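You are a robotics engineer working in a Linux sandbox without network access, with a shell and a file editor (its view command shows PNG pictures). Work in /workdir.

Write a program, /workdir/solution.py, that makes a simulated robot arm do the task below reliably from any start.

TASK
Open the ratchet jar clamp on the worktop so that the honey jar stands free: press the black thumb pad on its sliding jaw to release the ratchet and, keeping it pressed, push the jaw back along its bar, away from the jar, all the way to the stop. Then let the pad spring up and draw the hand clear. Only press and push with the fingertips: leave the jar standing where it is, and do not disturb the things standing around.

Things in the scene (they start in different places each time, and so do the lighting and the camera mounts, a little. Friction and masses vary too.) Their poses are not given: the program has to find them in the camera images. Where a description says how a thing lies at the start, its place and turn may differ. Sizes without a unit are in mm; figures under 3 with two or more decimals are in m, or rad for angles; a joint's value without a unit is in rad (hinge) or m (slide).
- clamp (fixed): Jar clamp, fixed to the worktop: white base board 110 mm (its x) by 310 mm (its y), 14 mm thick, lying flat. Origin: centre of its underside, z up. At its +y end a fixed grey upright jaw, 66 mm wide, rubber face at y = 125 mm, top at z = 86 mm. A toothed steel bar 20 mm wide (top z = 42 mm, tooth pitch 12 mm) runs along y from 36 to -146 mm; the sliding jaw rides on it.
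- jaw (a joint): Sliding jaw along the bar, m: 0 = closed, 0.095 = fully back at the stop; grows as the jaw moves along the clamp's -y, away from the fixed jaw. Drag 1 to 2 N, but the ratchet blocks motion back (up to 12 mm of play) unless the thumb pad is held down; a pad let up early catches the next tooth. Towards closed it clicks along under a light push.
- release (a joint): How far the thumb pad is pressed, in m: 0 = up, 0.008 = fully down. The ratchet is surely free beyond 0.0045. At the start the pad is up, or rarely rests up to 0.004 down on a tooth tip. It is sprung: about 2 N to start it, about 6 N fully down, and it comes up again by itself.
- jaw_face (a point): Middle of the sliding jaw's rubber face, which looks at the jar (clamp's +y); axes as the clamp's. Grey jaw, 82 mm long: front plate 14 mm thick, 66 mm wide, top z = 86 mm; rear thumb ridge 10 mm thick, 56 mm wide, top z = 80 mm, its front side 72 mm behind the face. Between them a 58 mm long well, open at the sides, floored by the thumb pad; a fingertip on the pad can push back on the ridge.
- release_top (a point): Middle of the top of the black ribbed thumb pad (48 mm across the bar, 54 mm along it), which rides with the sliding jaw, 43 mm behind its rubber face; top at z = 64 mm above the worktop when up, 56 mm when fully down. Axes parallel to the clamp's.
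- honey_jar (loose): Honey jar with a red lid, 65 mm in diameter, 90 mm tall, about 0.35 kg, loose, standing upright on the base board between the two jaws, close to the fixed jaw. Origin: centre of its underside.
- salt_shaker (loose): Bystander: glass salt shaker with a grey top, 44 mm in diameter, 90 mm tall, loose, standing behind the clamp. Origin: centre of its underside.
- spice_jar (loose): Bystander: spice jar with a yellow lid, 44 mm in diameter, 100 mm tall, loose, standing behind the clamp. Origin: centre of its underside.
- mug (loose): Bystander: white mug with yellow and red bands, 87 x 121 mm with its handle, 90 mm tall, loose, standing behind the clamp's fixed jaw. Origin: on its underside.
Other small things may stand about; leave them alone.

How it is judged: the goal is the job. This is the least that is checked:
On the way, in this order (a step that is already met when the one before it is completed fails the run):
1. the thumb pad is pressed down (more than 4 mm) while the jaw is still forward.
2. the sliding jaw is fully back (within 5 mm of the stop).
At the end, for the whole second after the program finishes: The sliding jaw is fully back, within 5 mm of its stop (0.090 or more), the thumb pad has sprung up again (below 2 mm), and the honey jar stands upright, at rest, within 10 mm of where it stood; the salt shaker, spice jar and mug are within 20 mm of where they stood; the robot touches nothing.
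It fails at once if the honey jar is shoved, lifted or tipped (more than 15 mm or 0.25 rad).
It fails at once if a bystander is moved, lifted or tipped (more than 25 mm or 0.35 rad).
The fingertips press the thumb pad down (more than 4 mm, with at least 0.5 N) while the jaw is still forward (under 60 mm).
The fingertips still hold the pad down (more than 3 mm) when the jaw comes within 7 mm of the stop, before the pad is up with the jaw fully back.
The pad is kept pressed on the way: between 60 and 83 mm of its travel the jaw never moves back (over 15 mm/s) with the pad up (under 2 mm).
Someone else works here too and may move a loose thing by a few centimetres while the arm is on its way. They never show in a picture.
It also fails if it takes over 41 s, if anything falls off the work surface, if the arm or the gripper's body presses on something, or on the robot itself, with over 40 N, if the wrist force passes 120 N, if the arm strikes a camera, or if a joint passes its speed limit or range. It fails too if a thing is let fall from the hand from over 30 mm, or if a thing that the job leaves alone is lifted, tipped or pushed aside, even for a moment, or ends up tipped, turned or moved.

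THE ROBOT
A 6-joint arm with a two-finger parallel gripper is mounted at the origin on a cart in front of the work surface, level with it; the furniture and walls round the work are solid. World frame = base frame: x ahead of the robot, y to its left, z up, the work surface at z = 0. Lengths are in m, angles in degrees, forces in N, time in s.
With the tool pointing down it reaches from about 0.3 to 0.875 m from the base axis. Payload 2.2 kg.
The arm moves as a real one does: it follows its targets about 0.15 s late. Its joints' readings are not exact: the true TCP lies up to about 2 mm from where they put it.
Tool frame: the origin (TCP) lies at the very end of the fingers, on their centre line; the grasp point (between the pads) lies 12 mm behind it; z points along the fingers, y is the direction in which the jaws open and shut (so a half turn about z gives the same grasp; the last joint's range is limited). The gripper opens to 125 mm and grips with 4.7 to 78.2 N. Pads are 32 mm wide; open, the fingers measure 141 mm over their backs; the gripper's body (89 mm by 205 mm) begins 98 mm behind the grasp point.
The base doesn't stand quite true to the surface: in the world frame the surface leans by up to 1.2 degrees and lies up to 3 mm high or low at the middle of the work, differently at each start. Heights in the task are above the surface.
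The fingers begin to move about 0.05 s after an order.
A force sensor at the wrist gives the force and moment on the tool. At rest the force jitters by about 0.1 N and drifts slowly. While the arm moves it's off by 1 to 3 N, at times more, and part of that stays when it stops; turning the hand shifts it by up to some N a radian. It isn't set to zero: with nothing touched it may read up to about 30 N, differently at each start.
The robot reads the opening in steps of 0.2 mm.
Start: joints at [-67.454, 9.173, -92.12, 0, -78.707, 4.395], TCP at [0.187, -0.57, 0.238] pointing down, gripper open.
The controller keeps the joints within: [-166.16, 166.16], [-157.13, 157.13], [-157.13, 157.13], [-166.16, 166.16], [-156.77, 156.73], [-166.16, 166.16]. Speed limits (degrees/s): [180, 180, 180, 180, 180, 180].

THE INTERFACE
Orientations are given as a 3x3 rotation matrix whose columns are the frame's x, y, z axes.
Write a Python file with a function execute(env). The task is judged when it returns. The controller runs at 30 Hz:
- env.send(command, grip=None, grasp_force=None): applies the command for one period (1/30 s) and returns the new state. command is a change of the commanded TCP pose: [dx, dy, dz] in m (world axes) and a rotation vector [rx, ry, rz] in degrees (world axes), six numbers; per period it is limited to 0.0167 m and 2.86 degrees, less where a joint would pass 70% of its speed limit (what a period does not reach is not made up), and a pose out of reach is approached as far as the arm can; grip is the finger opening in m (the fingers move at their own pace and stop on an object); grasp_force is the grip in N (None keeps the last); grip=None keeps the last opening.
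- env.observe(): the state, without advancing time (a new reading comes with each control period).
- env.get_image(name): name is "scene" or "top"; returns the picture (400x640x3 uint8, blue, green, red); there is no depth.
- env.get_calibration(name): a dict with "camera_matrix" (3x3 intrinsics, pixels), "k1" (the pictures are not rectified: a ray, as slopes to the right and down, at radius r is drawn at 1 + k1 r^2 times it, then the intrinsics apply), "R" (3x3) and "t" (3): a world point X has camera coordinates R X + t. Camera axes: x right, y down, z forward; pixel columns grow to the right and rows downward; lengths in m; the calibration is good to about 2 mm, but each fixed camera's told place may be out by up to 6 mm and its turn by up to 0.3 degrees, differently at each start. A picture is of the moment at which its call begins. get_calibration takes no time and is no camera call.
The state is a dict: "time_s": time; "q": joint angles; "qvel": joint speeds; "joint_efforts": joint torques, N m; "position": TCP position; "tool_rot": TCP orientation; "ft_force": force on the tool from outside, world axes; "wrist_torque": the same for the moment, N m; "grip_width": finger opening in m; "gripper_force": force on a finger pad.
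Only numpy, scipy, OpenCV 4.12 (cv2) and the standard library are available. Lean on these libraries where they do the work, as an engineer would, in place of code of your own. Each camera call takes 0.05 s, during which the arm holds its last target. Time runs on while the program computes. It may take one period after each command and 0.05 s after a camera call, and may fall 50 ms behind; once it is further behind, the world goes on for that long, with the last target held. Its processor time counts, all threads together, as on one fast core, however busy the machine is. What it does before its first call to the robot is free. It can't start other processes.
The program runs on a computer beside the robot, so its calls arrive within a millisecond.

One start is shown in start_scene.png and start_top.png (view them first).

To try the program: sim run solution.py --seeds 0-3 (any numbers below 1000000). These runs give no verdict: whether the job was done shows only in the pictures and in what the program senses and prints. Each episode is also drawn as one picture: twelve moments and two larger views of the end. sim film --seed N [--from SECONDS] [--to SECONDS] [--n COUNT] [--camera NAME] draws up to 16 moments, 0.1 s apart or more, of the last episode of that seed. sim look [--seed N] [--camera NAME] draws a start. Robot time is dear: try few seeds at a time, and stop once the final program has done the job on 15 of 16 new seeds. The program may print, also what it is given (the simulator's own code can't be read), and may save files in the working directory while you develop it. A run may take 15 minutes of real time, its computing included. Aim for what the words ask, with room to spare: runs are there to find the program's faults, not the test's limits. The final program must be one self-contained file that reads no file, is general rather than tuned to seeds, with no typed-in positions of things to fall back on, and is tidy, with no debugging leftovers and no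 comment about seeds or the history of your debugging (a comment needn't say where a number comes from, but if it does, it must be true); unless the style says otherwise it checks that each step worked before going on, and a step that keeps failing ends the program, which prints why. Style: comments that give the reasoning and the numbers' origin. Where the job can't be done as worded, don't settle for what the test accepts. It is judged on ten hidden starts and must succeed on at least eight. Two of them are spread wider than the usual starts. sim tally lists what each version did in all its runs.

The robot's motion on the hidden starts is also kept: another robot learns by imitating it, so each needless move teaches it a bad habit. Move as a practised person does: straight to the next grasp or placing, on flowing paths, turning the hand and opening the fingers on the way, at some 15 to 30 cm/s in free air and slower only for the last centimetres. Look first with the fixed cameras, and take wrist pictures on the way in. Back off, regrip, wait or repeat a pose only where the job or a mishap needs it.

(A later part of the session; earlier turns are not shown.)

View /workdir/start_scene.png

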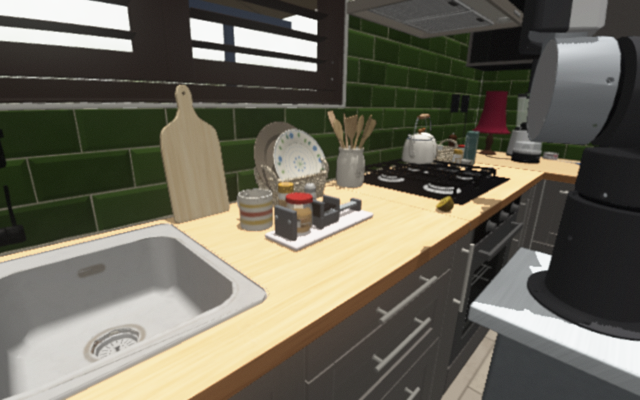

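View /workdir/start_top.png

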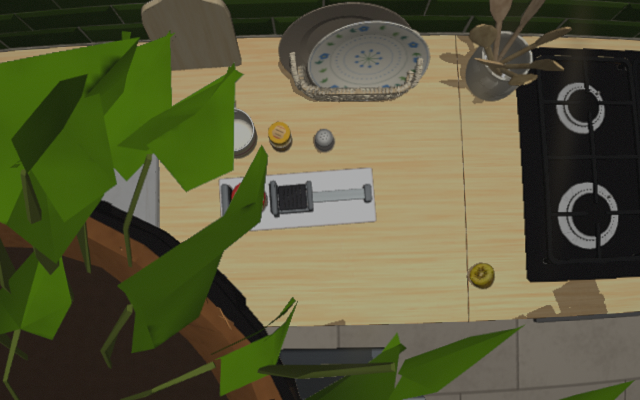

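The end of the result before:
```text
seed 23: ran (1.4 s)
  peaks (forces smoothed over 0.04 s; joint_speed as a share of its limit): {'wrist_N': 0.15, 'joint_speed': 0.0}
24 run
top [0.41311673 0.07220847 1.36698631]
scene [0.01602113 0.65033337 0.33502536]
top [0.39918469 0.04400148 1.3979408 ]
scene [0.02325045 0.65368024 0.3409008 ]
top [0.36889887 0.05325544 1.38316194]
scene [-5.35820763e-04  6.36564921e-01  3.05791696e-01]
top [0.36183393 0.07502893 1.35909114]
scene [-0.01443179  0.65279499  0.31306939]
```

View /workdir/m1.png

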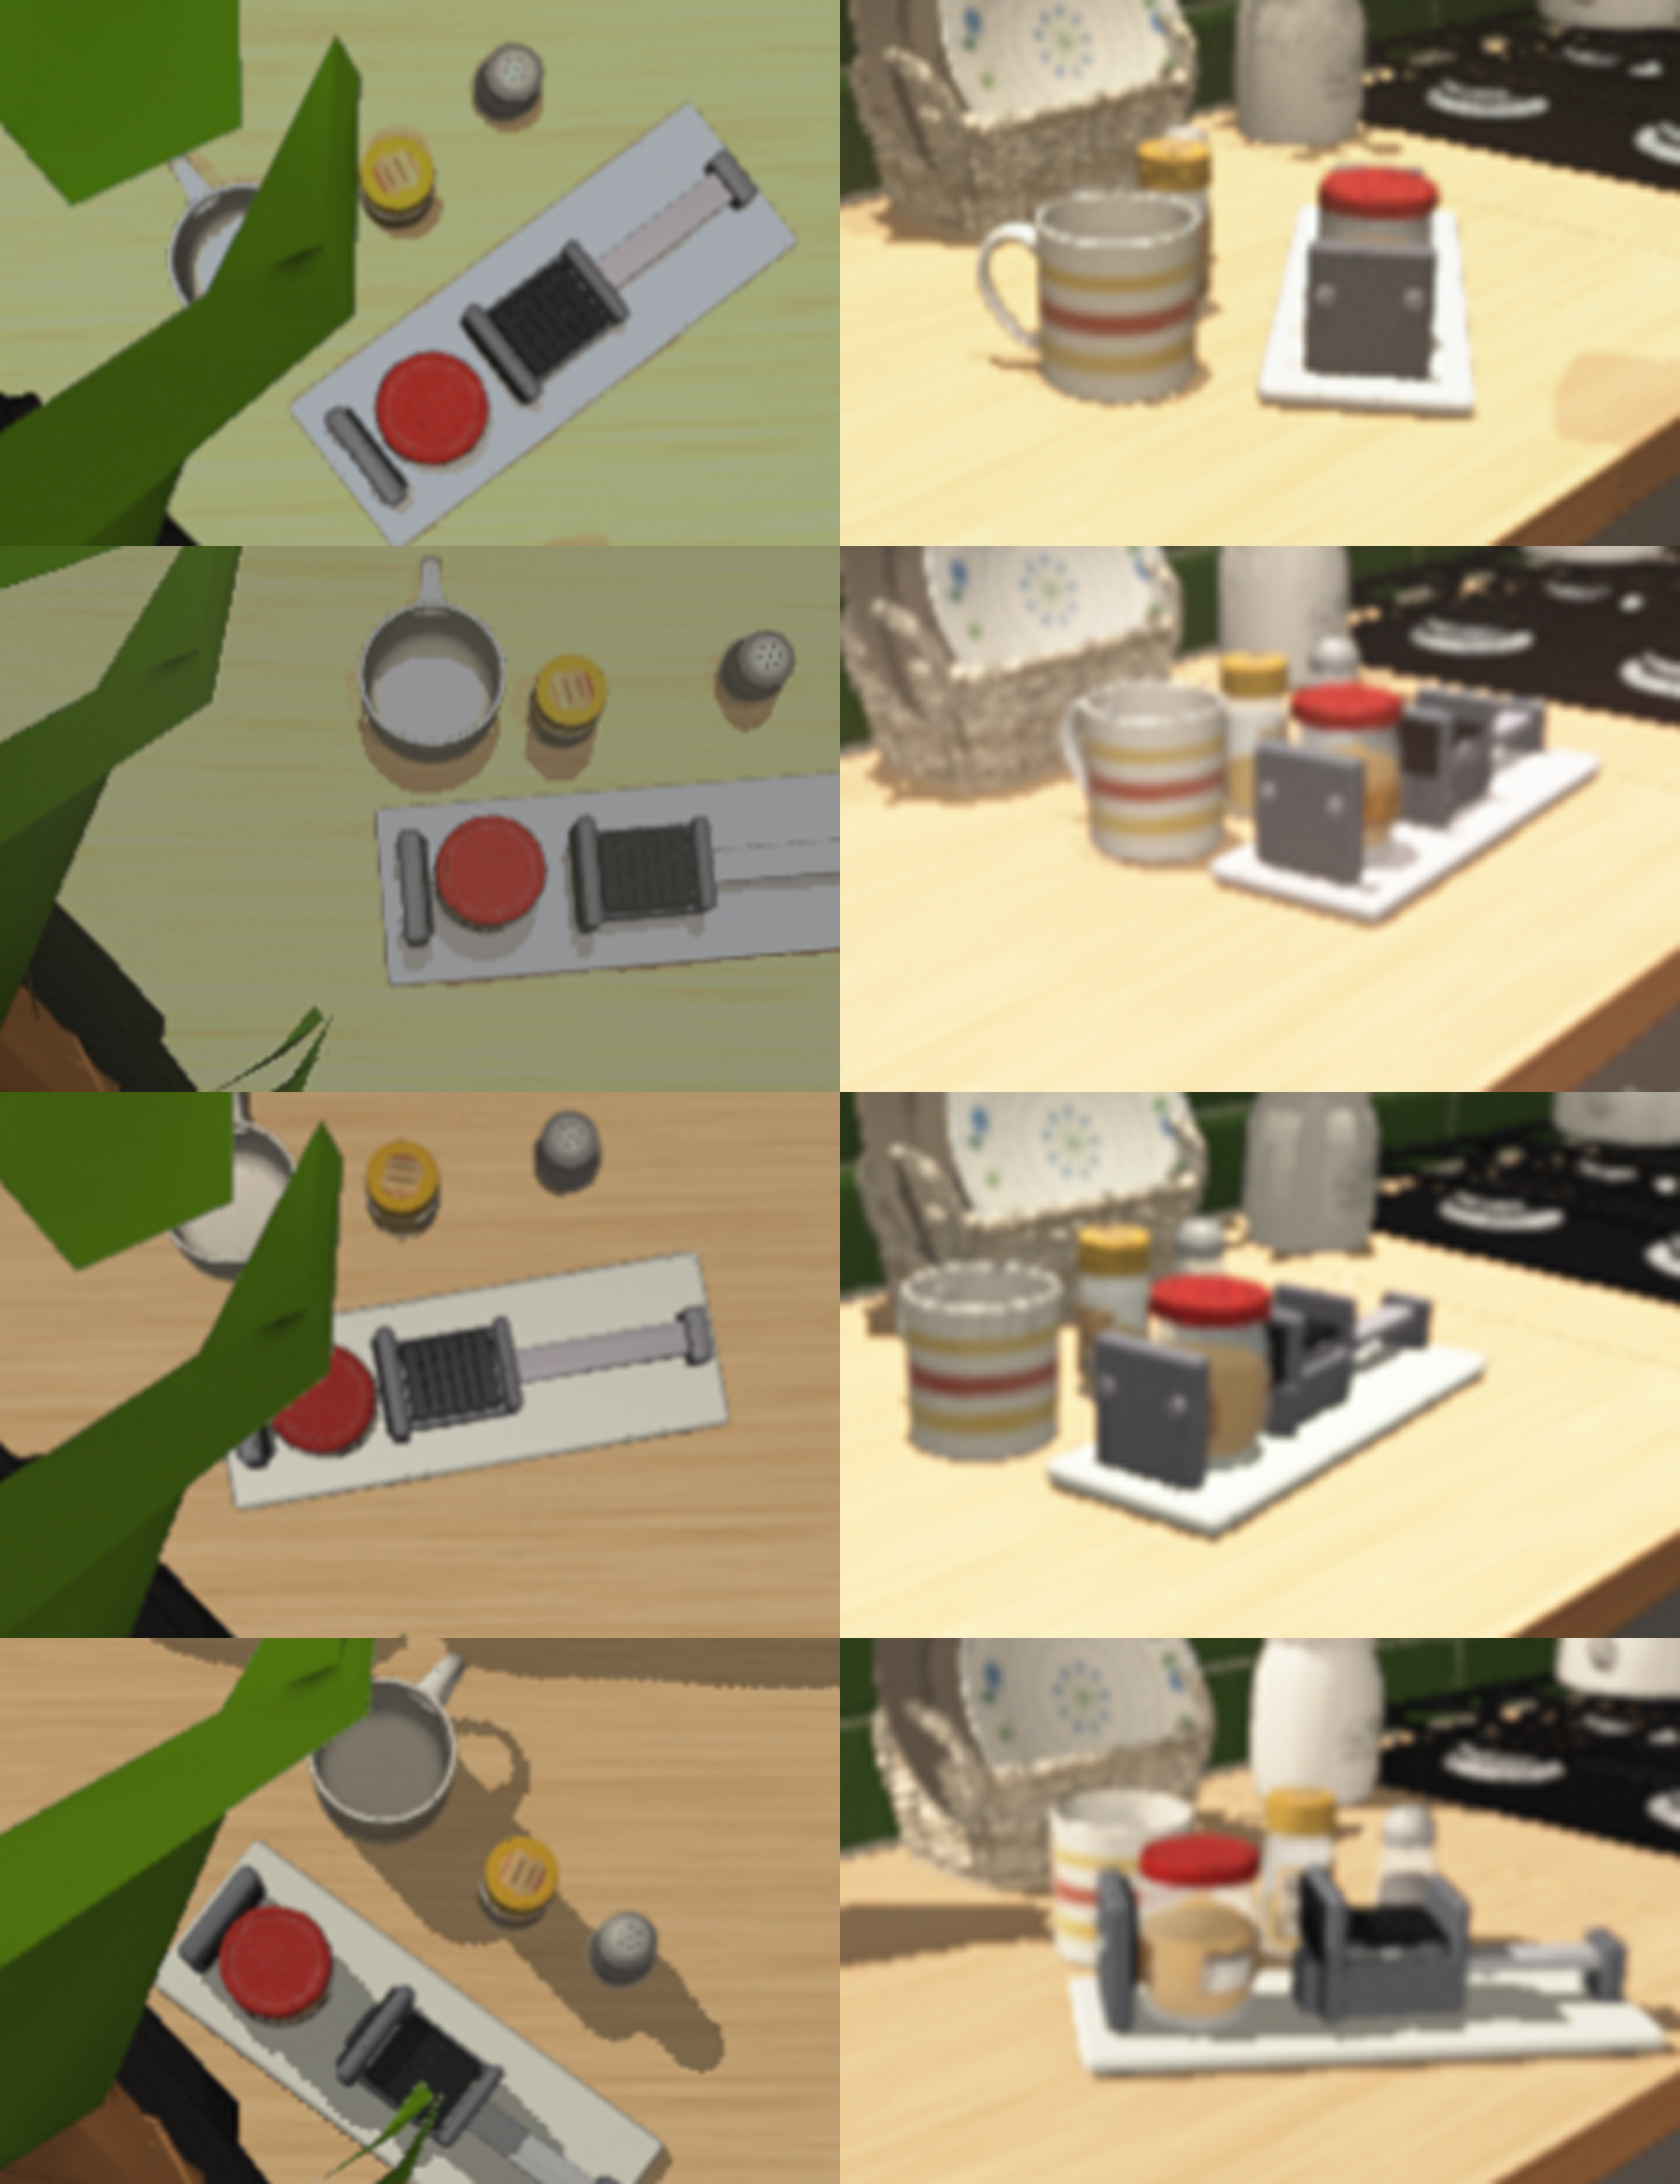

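```bash
cd /workdir; cat > vis.py <<'E'
import cv2
import numpy as np
from scipy.optimize import least_squares
from scipy.spatial.transform import Rotation

FACE_CLOSED = 0.050
JAR_Y = 0.090
LID_Z = 0.098
WHITE, GREY, BLACK, RED, JAR = (255,0,0),(255,200,0),(255,255,0),(0,0,255),(0,0,0)

def box(width, y0, y1, z0, z1):
    return np.array([(x, y, z) for x in (-width / 2, width / 2) for y in (y0, y1) for z in (z0, z1)])

def cylinder(radius, z0, z1):
    turn = np.linspace(0, 2 * np.pi, 20, endpoint=False)
    return np.array([(radius * np.cos(a), radius * np.sin(a), z) for a in turn for z in (z0, z1)])

class View:
    def __init__(self, image, calibration):
        self.image = image
        self.K, self.R, self.t = (np.asarray(calibration[k], float) for k in ("camera_matrix", "R", "t"))
        self.k1 = calibration["k1"]
        self.centre = -self.R.T @ self.t
    def project(self, points):
        cam = points @ self.R.T + self.t
        slope = cam[:, :2] / cam[:, 2:]
        slope *= 1 + self.k1 * (slope ** 2).sum(1, keepdims=True)
        return slope @ self.K[:2, :2].T + self.K[:2, 2]
    def on_plane(self, pixel, z):
        slope = cv2.undistortPoints(np.array([[pixel]], float), self.K, np.array([self.k1, 0, 0, 0]))[0, 0]
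        ray = self.R.T @ np.append(slope, 1)
        return self.centre + ray * (z - self.centre[2]) / ray[2]
E
python3 - <<'E'
import pickle,cv2,numpy as np,glob
from vis import *
out=[]
for f in sorted(glob.glob('data/s*.pkl')):
    d=pickle.load(open(f,'rb'))
    r=[]
    for n in('top','scene'):
        v=View(*d[n]);u=v.project(np.array([[.55,.05,.04]]))[0]
        im=cv2.getRectSubPix(v.image,(240,170),(float(u[0]),float(u[1])))
        hsv=cv2.cvtColor(im,cv2.COLOR_BGR2HSV)
        r+=[im,cv2.applyColorMap(cv2.convertScaleAbs(hsv[...,1],alpha=1.3),cv2.COLORMAP_TURBO)]
    out.append(np.hstack(r))
cv2.imwrite('m1.png',np.hstack([np.vstack(out[:12]),np.vstack(out[12:])]))
E
```

View /workdir/m1.png

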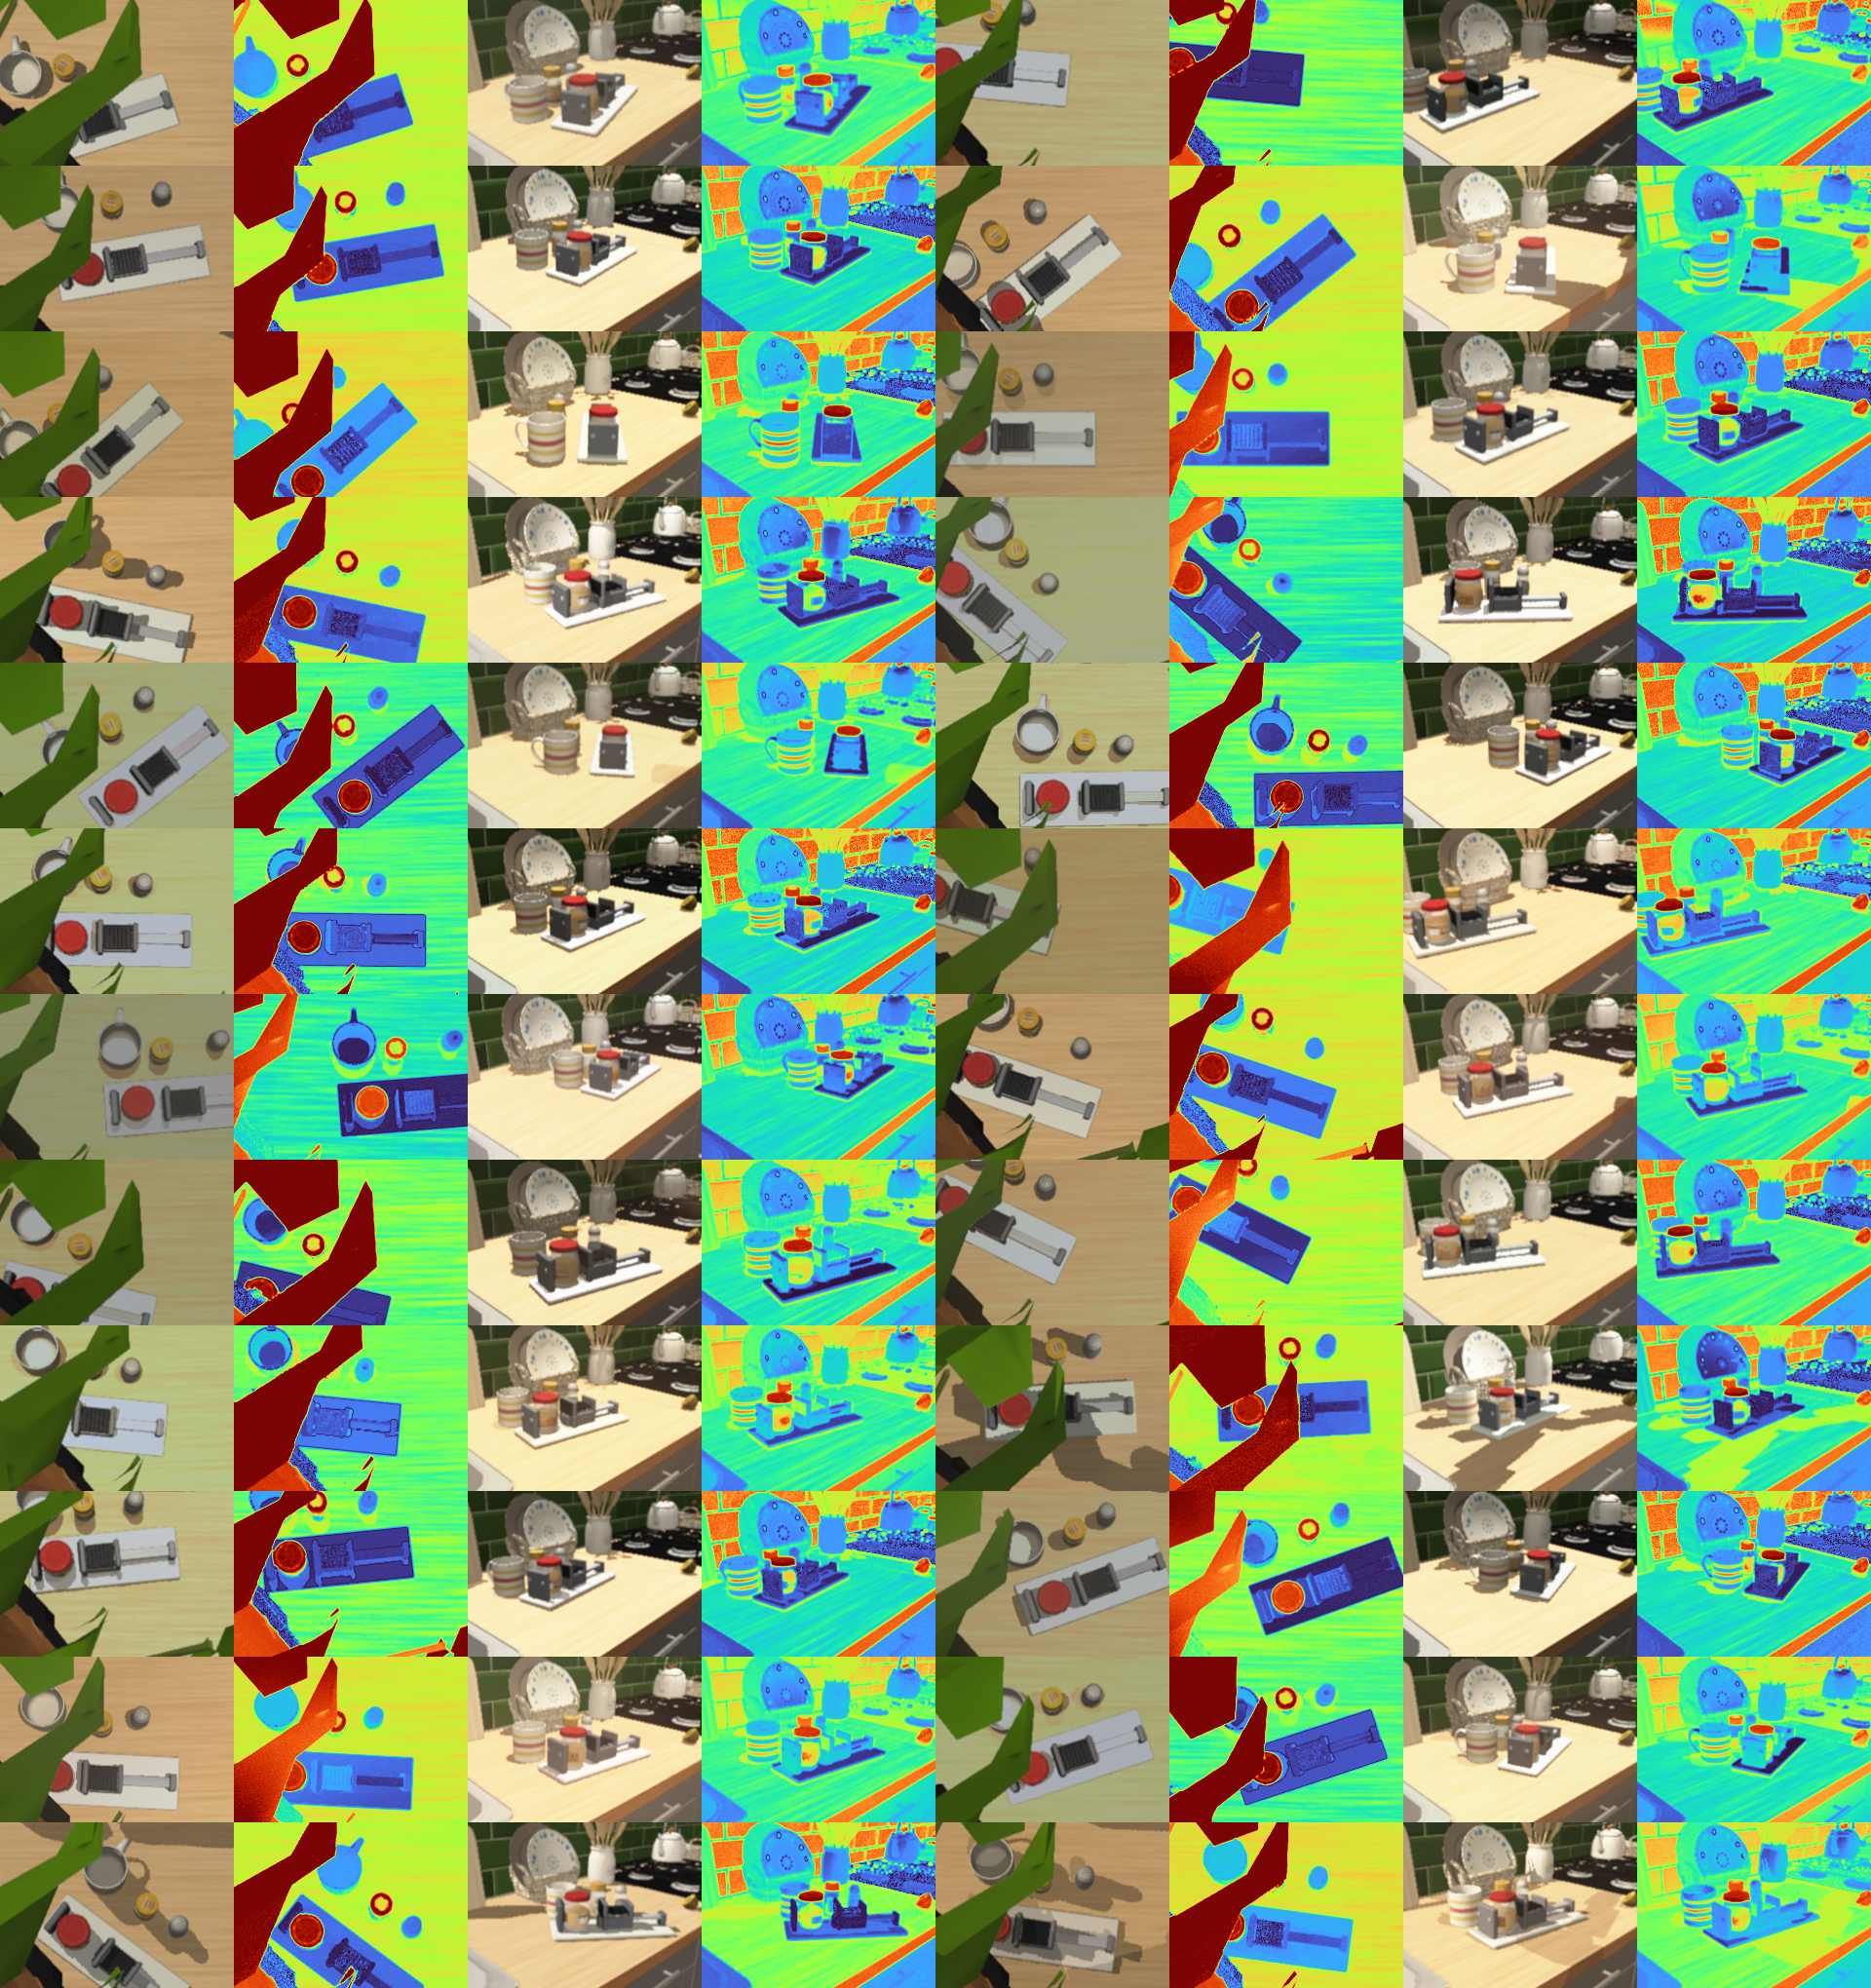

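```bash
cd /workdir; cat > vis.py <<'E'
import cv2
import numpy as np
from scipy.ndimage import map_coordinates
from scipy.optimize import least_squares
from scipy.spatial.transform import Rotation

BOARD_WIDTH, BOARD_LENGTH, BOARD_TOP = 0.110, 0.310, 0.014
FACE_CLOSED = 0.050
JAR_Y = 0.090
LID_RADIUS, LID_TOP = 0.0325, 0.104
JAW_START = (-0.010, 0.040)

WOOD, WHITE, GREY, BLACK, RED = np.array([(1, 0, 0), (0, 0, 0), (0, -1, 0), (0, -1.6, 0), (0, 0, 1)], float)
GLASS = np.full(3, np.nan)


def box(width, y0, y1, z0, z1):
    return np.array([(x, y, z) for x in (-width / 2, width / 2) for y in (y0, y1) for z in (z0, z1)])


def cylinder(radius, z0, z1):
    turn = np.linspace(0, 2 * np.pi, 16, endpoint=False)
    return np.array([(radius * np.cos(a), JAR_Y + radius * np.sin(a), z) for a in turn for z in (z0, z1)])


FIXED, SLIDES, LOOSE = range(3)
F = FACE_CLOSED
PARTS = [
    (box(BOARD_WIDTH, -BOARD_LENGTH / 2, BOARD_LENGTH / 2, 0, BOARD_TOP), WHITE, FIXED),
    (box(0.036, -0.150, -0.138, BOARD_TOP, 0.050), GREY, FIXED),
    (box(0.020, -0.138, 0.0, 0.032, 0.042), GLASS, FIXED),
    (box(0.056, F - 0.082, F - 0.072, 0.018, 0.080), GREY, SLIDES),
    (box(0.056, F - 0.072, F - 0.014, 0.018, 0.052), GREY, SLIDES),
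    (box(0.048, F - 0.070, F - 0.016, 0.056, 0.064), BLACK, SLIDES),
    (box(0.066, F - 0.014, F, 0.018, 0.086), GREY, SLIDES),
    (cylinder(LID_RADIUS, BOARD_TOP, 0.092), GLASS, LOOSE),
    (cylinder(LID_RADIUS, 0.092, LID_TOP), RED, LOOSE),
    (box(0.066, 0.125, 0.139, BOARD_TOP, 0.086), GREY, FIXED),
]
LOOKS = np.array([look for _, look, _ in PARTS] + [WOOD])

# x y z, lean x y, yaw, jaw, jar xy, cam0, cam1
PLACE, LEAN, YAW, JAW, JAR, MOUNTS = slice(0, 3), slice(3, 5), 5, 6, slice(7, 9), slice(9, 15)
SPREAD = np.array([1, 1, 0.003, 0.01, 0.01, 10, 0.015, 0.008, 0.005, 0.005, 0.005, 0.004, 0.004, 0.004, 0.004])


def clamp_axes(fit):
    return (Rotation.from_rotvec([*fit[LEAN], 0]) * Rotation.from_rotvec([0, 0, fit[YAW]])).as_matrix()


def to_world(fit, points, motion):
    shifts = np.array([(0, 0, 0), (0, -fit[JAW], 0), (*fit[JAR], 0)])
    return (points + shifts[motion]) @ clamp_axes(fit).T + fit[PLACE]


CELL = 0.004
GRID = np.stack(np.meshgrid(np.arange(0.15, 1.0, CELL), np.arange(-0.55, 0.55, CELL)), -1)


class View:
    def __init__(self, image, calibration, index):
        self.K, self.R, self.t = (np.asarray(calibration[k], float) for k in ("camera_matrix", "R", "t"))
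        self.k1 = calibration["k1"]
        self.index = index
        self.image = image
        hue, sat, value = cv2.split(cv2.cvtColor(image.astype(np.float32), cv2.COLOR_BGR2HSV))
        blue, green, red = cv2.split(image.astype(np.float32))
        yellow = (np.maximum(red, green) - blue) / (value + 10)
        wood = (hue > 20) & (hue < 80) & (sat > 0.15) & (sat < 0.55) & (value > 70)
        on_wood = self.from_above(wood.astype(np.float32), 0) > 0.9
        wood_yellow, wood_value = (np.median(self.from_above(m, 0)[on_wood]) for m in (yellow, value))
        redness = np.clip(((red - green) / (red + 10) - 0.25) / 0.3, 0, 1) * (np.abs(green - blue) < 0.12 * red + 5)
        self.colour = np.dstack([np.clip(yellow / wood_yellow, 0, 1.2), 2 * value / wood_value, redness])
        self.hidden = ((hue > 65) & (hue < 150) & (sat > 0.52)).astype(np.uint8)

    def project(self, points):
        cam = points @ self.R.T + self.t
        slope = cam[..., :2] / cam[..., 2:]
        slope *= 1 + self.k1 * np.minimum((slope ** 2).sum(-1, keepdims=True), -1 / (3 * self.k1) if self.k1 < 0 else np.inf)
        return slope @ self.K[:2, :2].T + self.K[:2, 2]

    def from_above(self, picture, z):
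        pixels = self.project(np.dstack([GRID, np.full(GRID.shape[:2], z)]))
        return cv2.remap(picture, pixels.astype(np.float32), None, cv2.INTER_LINEAR)

    def model_pixels(self, fit, points, motion):
        return self.project(to_world(fit, points, motion) + fit[MOUNTS].reshape(2, 3)[self.index])

    def outline(self, fit):
        labels = np.full(self.hidden.shape, len(PARTS), np.uint8)
        rows = []
        for part, (corners, _, motion) in enumerate(PARTS):
            pixels = self.model_pixels(fit, corners, motion)
            hull = cv2.convexHull(pixels.astype(np.float32), returnPoints=False).ravel()
            cv2.fillConvexPoly(labels, np.round(pixels[hull] * 16).astype(np.int32), part, shift=4)
            for a, b in zip(hull, np.roll(hull, -1)):
                side = pixels[b] - pixels[a]
                length = np.linalg.norm(side)
                count = round(length / 2.5)
                share = (np.arange(count)[:, None] + 0.5) / max(count, 1)
                rest = np.tile([side[1] / length, -side[0] / length, motion, part], (count, 1))
                rows.append(np.hstack([corners[a] + share * (corners[b] - corners[a]), rest]))
        rows = np.vstack(rows)
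        points, normals, (motion, part) = rows[:, :3], rows[:, 3:5], rows[:, 5:].T.astype(int)
        pixels = self.model_pixels(fit, points, motion)
        inner, outer = (sample(labels, pixels + d * normals, 0) for d in (-1, 2))
        step = np.nan_to_num(LOOKS[outer] - LOOKS[inner])
        step[part == 8] = -RED
        size = np.linalg.norm(step, axis=1)
        keep = (inner == part) & (outer != part) & (size > 0)
        keep &= sample(cv2.dilate(self.hidden, np.ones((5, 5))), pixels, 0) == 0
        return points[keep], motion[keep], normals[keep], step[keep] / size[keep, None]

    def contrast(self, pixels, normals, steps):
        change = np.stack([sample(c, pixels + normals, 1) - sample(c, pixels - normals, 1) for c in cv2.split(self.colour)], -1)
        return (change * steps).sum(-1)

    def match_edges(self, fit, reach):
        points, motion, normals, steps = self.outline(fit)
        pixels = self.model_pixels(fit, points, motion)
        offsets = np.arange(-reach, reach + 0.1, 0.25)
        contrast = self.contrast(pixels + offsets[:, None, None] * normals, normals, steps)
        best = (contrast * np.exp(-0.3 * (offsets[:, None] / reach) ** 2)).argmax(0)
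        found = (contrast[best, np.arange(len(best))] > 0.2) & (best > 0) & (best < len(offsets) - 1)
        target = pixels + offsets[best, None] * normals
        return (points[found], motion[found], normals[found], target[found]), motion, found


def sample(picture, pixels, order):
    return map_coordinates(picture, [pixels[..., 1], pixels[..., 0]], order=order, mode="nearest")


def rough_pose(views):
    plain = lid = 0
    for view in views:
        neutral = np.clip((0.68 - view.colour[..., 0]) * 5, -1, 1) * (1 - view.hidden)
        plain = plain + view.from_above(neutral.astype(np.float32), BOARD_TOP)
        lid = lid + view.from_above(view.colour[..., 2].astype(np.float32), LID_TOP - 0.005)
    maps = np.dstack([plain, lid])
    half = round(0.19 / CELL)
    u, v = np.meshgrid(*[np.arange(-half, half + 1) * CELL] * 2)
    best = (-np.inf,)
    for yaw in np.radians(np.arange(-88, 89, 4)):
        x, y = u * np.cos(yaw) + v * np.sin(yaw), v * np.cos(yaw) - u * np.sin(yaw)
        outside = np.maximum(abs(x) - BOARD_WIDTH / 2, abs(y) - BOARD_LENGTH / 2)
        on_lid = np.hypot(x, y - JAR_Y) < LID_RADIUS
        board, rim = (outside < 0) & ~on_lid, (outside > 0) & (outside < 0.02)
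        template = np.dstack([board / board.sum() - rim / rim.sum(), 0.7 * on_lid / on_lid.sum()])
        _, score, _, (col, row) = cv2.minMaxLoc(cv2.matchTemplate(maps, template.astype(np.float32), cv2.TM_CCORR))
        best = max(best, (score, *GRID[row + half, col + half], yaw))
    return best


def refine(views, fit, prior, reach):
    matches = [view.match_edges(fit, reach)[0] for view in views]

    def residuals(trial):
        misses = np.concatenate([((view.model_pixels(trial, points, motion) - target) * normals).sum(1)
                                 for view, (points, motion, normals, target) in zip(views, matches)])
        return misses
    weights = 1 / np.sqrt(1 + (residuals(fit) / (0.4 * reach)) ** 2)
    result = least_squares(lambda p: np.concatenate([residuals(p) * weights / 1.5, (p - prior) / SPREAD]), fit, method="lm", x_scale=0.01, ftol=1e-3)
    return result.x


def jaw_scan(views, fit):
    places = np.arange(*JAW_START, 0.002)
    scores = []
    for place in places:
        trial = fit.copy()
        trial[JAW] = place
        score = 0
        for view in views:
            points, motion, normals, steps = view.outline(trial)
            c = view.contrast(view.model_pixels(trial, points, motion), normals, steps)
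            score += np.clip(c[motion == SLIDES], -0.6, 0.6).sum()
        scores.append(score)
    return places, np.array(scores)


def locate(views):
    score, x, y, yaw = rough_pose(views)
    prior = np.zeros(len(SPREAD))
    prior[[0, 1, YAW, JAW]] = x, y, yaw, np.mean(JAW_START)
    fit = prior.copy()
    for reach in (7, 5, 3):
        fit = refine(views, fit, prior, reach)
    places, scores = jaw_scan(views, fit)
    fit[JAW] = places[scores.argmax()]
    for reach in (3, 2, 2):
        fit = refine(views, fit, prior, reach)
    return fit, score, prior, scores
E
cat > tv.py <<'E'
import pickle,cv2,numpy as np,glob,time,sys
from vis import *
cv2.setNumThreads(1)
np.set_printoptions(precision=1,suppress=True,linewidth=200)
out=[]
for f in sorted(glob.glob('data/s*.pkl')):
    d=pickle.load(open(f,'rb'))
    t=time.process_time()
    vs=[View(*d[n],i) for i,n in enumerate(('top','scene'))]
    fit,score,prior,sc=locate(vs)
    t=time.process_time()-t
    q=[v.match_edges(fit,1.5)[1:] for v in vs]
    print(f[5:9],'%.2fs %.2f'%(t,score),'d',(fit-prior)[:2]*1e3,'p',fit[:3]*1e3,np.degrees(fit[3:6]),fit[6:]*1e3,[(int(a.sum()),len(a)) for m,a in q],[(int(a[m==1].sum()),int((m==1).sum())) for m,a in q])
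    r=[]
    for v in vs:
        u=v.project(fit[:3]+[0,0,.04]);w=190 if v.index==0 else 150;S=480/w
        M=np.array([[S,0,240-S*u[0]],[0,S,160-S*u[1]]])
        im=cv2.warpAffine(v.image,M,(480,320),flags=cv2.INTER_CUBIC)
        p,m,n,s=v.outline(fit);fo=v.match_edges(fit,1.5)[2]
        for a,k in zip(v.model_pixels(fit,p,m),fo): cv2.circle(im,tuple(np.round((M[:,:2]@a+M[:,2])*16).astype(int)),18,(255,255,0) if k else (255,0,255),-1,cv2.LINE_AA,4)
        cv2.putText(im,f[5:9],(5,20),0,.6,(255,255,255),2)
        r.append(im)
    out.append(np.hstack(r))
while len(out)%12: out.append(out[0]*0)
for k in range(0,len(out),12):
    cv2.imwrite(f'm{k//12+1}.png',np.hstack([np.vstack(out[k:k+6]),np.vstack(out[k+6:k+12])]))
E
OMP_NUM_THREADS=1 OPENBLAS_NUM_THREADS=1 python3 tv.py
```

View /workdir/m1.png

```text
s000 0.47s 2.39 d [10.9 -4.7] p [476.9  77.3  -1.8] [ 0.9  0.5 17.9] [ 4.9  1.3 -1.9 -2.5  9.3 -0.9  1.6 -6.  -2.4] [(145, 152), (154, 163)] [(60, 64), (23, 30)]
s001 0.55s 3.26 d [11.3 -4.5] p [533.3  17.5  -4.1] [ 0.2 -0.1  9.3] [-4.7 -4.2 -0.1 -8.2  3.2 -4.1  5.3 -2.1 -3.2] [(269, 285), (147, 157)] [(92, 104), (28, 32)]
s002 0.50s 4.24 d [ 5.2 -7.1] p [483.2  58.9  -2.5] [ 0.6  0.4 40.2] [12.5 -0.5 -0.7 -6.8  8.1 -2.9  4.3 -5.2 -1.6] [(288, 325), (137, 139)] [(99, 111), (10, 11)]
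s003 0.55s 3.07 d [ 6.1 -8.7] p [464.1  57.3  -4.1] [  1.    0.1 -14. ] [ 4.9 -0.5  1.  -2.9  4.8  0.1  1.9 -3.1 -7.5] [(273, 319), (171, 191)] [(91, 111), (44, 55)]
s004 0.49s 4.49 d [ 4.1 -4.8] p [506.1 -30.8  -0.7] [-0.1  0.2 35.3] [ 6.1 -0.5 -1.6 -6.8  5.7 -6.3  4.4 -3.7  5.2] [(355, 371), (121, 122)] [(105, 112), (3, 3)]
s005 0.59s 3.80 d [12.8 -8. ] p [506.8  46.   -2.6] [ 0.9  0.2 -1.8] [  8.5  -4.   -1.7 -11.1   6.8  -3.3   7.1  -4.3  -1.2] [(288, 315), (144, 174)] [(103, 114), (27, 44)]
s006 0.49s 4.01 d [ 6.1 -4.3] p [508.1 -86.3  -0.9] [-0.1  0.3  5.9] [11.4  4.2 -0.7 -8.2  4.8 -4.4  5.2 -3.1  2.8] [(332, 362), (126, 141)] [(87, 104), (21, 31)]
s007 0.46s 2.69 d [ 7.6 -5. ] p [433.6 129.   -2.4] [  1.    0.  -14.1] [-0.4 -3.9 -0.7 -4.4  5.2 -0.4  2.8 -3.3 -3.9] [(135, 193), (165, 205)] [(6, 8), (29, 58)]
s008 0.46s 2.77 d [10.4 -3.9] p [536.4 102.1  -1.9] [ 0.6  0.3 -7.4] [17.7  0.5 -0.6 -9.4  3.4 -4.4  6.  -2.1  1.1] [(188, 211), (163, 189)] [(87, 105), (51, 58)]
s009 0.47s 3.05 d [ 4.1 -7.1] p [586.1  70.9  -3.5] [0.3 0.3 6.5] [ 1.1  1.5  1.6 -1.8  7.8 -3.6  1.1 -5.  -2.7] [(296, 321), (144, 166)] [(95, 108), (32, 41)]
s010 0.48s 3.22 d [ 8.5 -6. ] p [478.5  72.   -1. ] [ 0.7  0.6 -4.7] [ 6.1 -1.4  1.4 -7.4  8.5 -1.5  4.7 -5.5 -0.3] [(243, 264), (170, 182)] [(99, 114), (47, 50)]
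s011 0.48s 3.52 d [ 7.1 -2.9] p [449.1  55.1  -2.7] [  0.    0.4 -36.5] [20.  -4.4  0.2 -6.7  2.8 -1.7  4.3 -1.8 -3.1] [(319, 345), (193, 203)] [(90, 105), (58, 68)]
s012 0.47s 3.19 d [10.8 -5.5] p [576.8 164.5  -1.3] [-0.2  0.3 -3.7] [12.2 -4.5 -2.9 -5.7  7.4 -1.1  3.6 -4.7 -1.2] [(203, 218), (166, 193)] [(41, 43), (36, 54)]
s013 0.47s 3.66 d [ 5.8 -7.4] p [491.8  58.6  -1.6] [-0.2 -0.1 37. ] [ 7.5 -0.4 -0.3 -4.   5.9 -1.7  2.5 -3.8 -1.2] [(306, 346), (125, 128)] [(106, 111), (3, 3)]
s014 0.47s 3.17 d [ 6.6 -6.2] p [508.6 111.8  -1. ] [ 0.3  0.6 -1.2] [ 1.2 -2.9  0.6 -3.2  8.1 -0.7  2.  -5.2 -1.1] [(234, 247), (170, 187)] [(73, 83), (38, 50)]
s015 0.48s 3.25 d [ 7.7 -2.4] p [493.7 163.6  -2.8] [  0.7   0.1 -40.4] [ 7.1  0.1 -0.9 -3.4  9.1 -1.9  2.2 -5.8 -3.1] [(256, 281), (165, 219)] [(78, 94), (35, 80)]
s016 0.47s 3.71 d [10.9 -4.4] p [452.9 -42.4  -2.9] [-0.1  0.2  0.9] [18.6 -0.  -0.9 -8.7  3.5 -1.5  5.6 -2.2 -3.7] [(307, 353), (147, 161)] [(80, 109), (30, 37)]
s017 0.49s 3.18 d [10.5 -1.2] p [576.5 192.8   0. ] [  0.5   0.3 -17.3] [ -2.8  -1.6   0.8 -12.5   3.4  -1.3   8.   -2.2   1.4] [(178, 211), (160, 191)] [(58, 76), (37, 56)]
s018 0.48s 3.33 d [ 7.2 -5. ] p [533.2 101.   -3.3] [  0.4   0.2 -19.5] [-0.4  1.6 -0.6 -4.   9.3 -4.5  2.5 -5.9 -1.3] [(256, 287), (148, 184)] [(71, 85), (30, 54)]
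s019 0.47s 3.14 d [ 3.4 -2.6] p [589.4 155.4  -2. ] [  0.3   0.1 -27.4] [-1.9 -3.6 -3.3 -2.2  5.2 -3.3  1.4 -3.3 -0.2] [(224, 243), (169, 193)] [(53, 59), (38, 57)]
s020 0.47s 3.18 d [ 7.7 -4.1] p [553.7  29.9  -0.1] [-0.3  0.3  2.3] [ 7.2 -2.  -1.3 -5.5  5.  -0.6  3.5 -3.2  0.5] [(184, 194), (153, 168)] [(36, 38), (35, 41)]
s021 0.57s 3.98 d [ 2.7 -8.1] p [532.7 -46.1   0.8] [-0.2  0.2 21. ] [ 9.8  0.2 -1.9 -2.3  9.9 -2.9  1.5 -6.3  4.3] [(328, 362), (117, 130)] [(88, 108), (14, 21)]
s022 0.50s 2.59 d [ 7.4 -2.9] p [521.4  -0.9  -3.6] [-0.   0.2 18.8] [ 5.8 -0.1  1.4 -3.4  4.4 -2.3  2.2 -2.8 -4.1] [(263, 284), (123, 139)] [(88, 106), (17, 25)]
s023 0.48s 2.80 d [ 9.  -7.8] p [495.   66.2  -1.5] [-0.1  0.3 -6.6] [-4.5  0.7  2.1 -3.9  4.4 -0.7  2.5 -2.8 -1.9] [(236, 245), (174, 187)] [(106, 108), (44, 51)]
```

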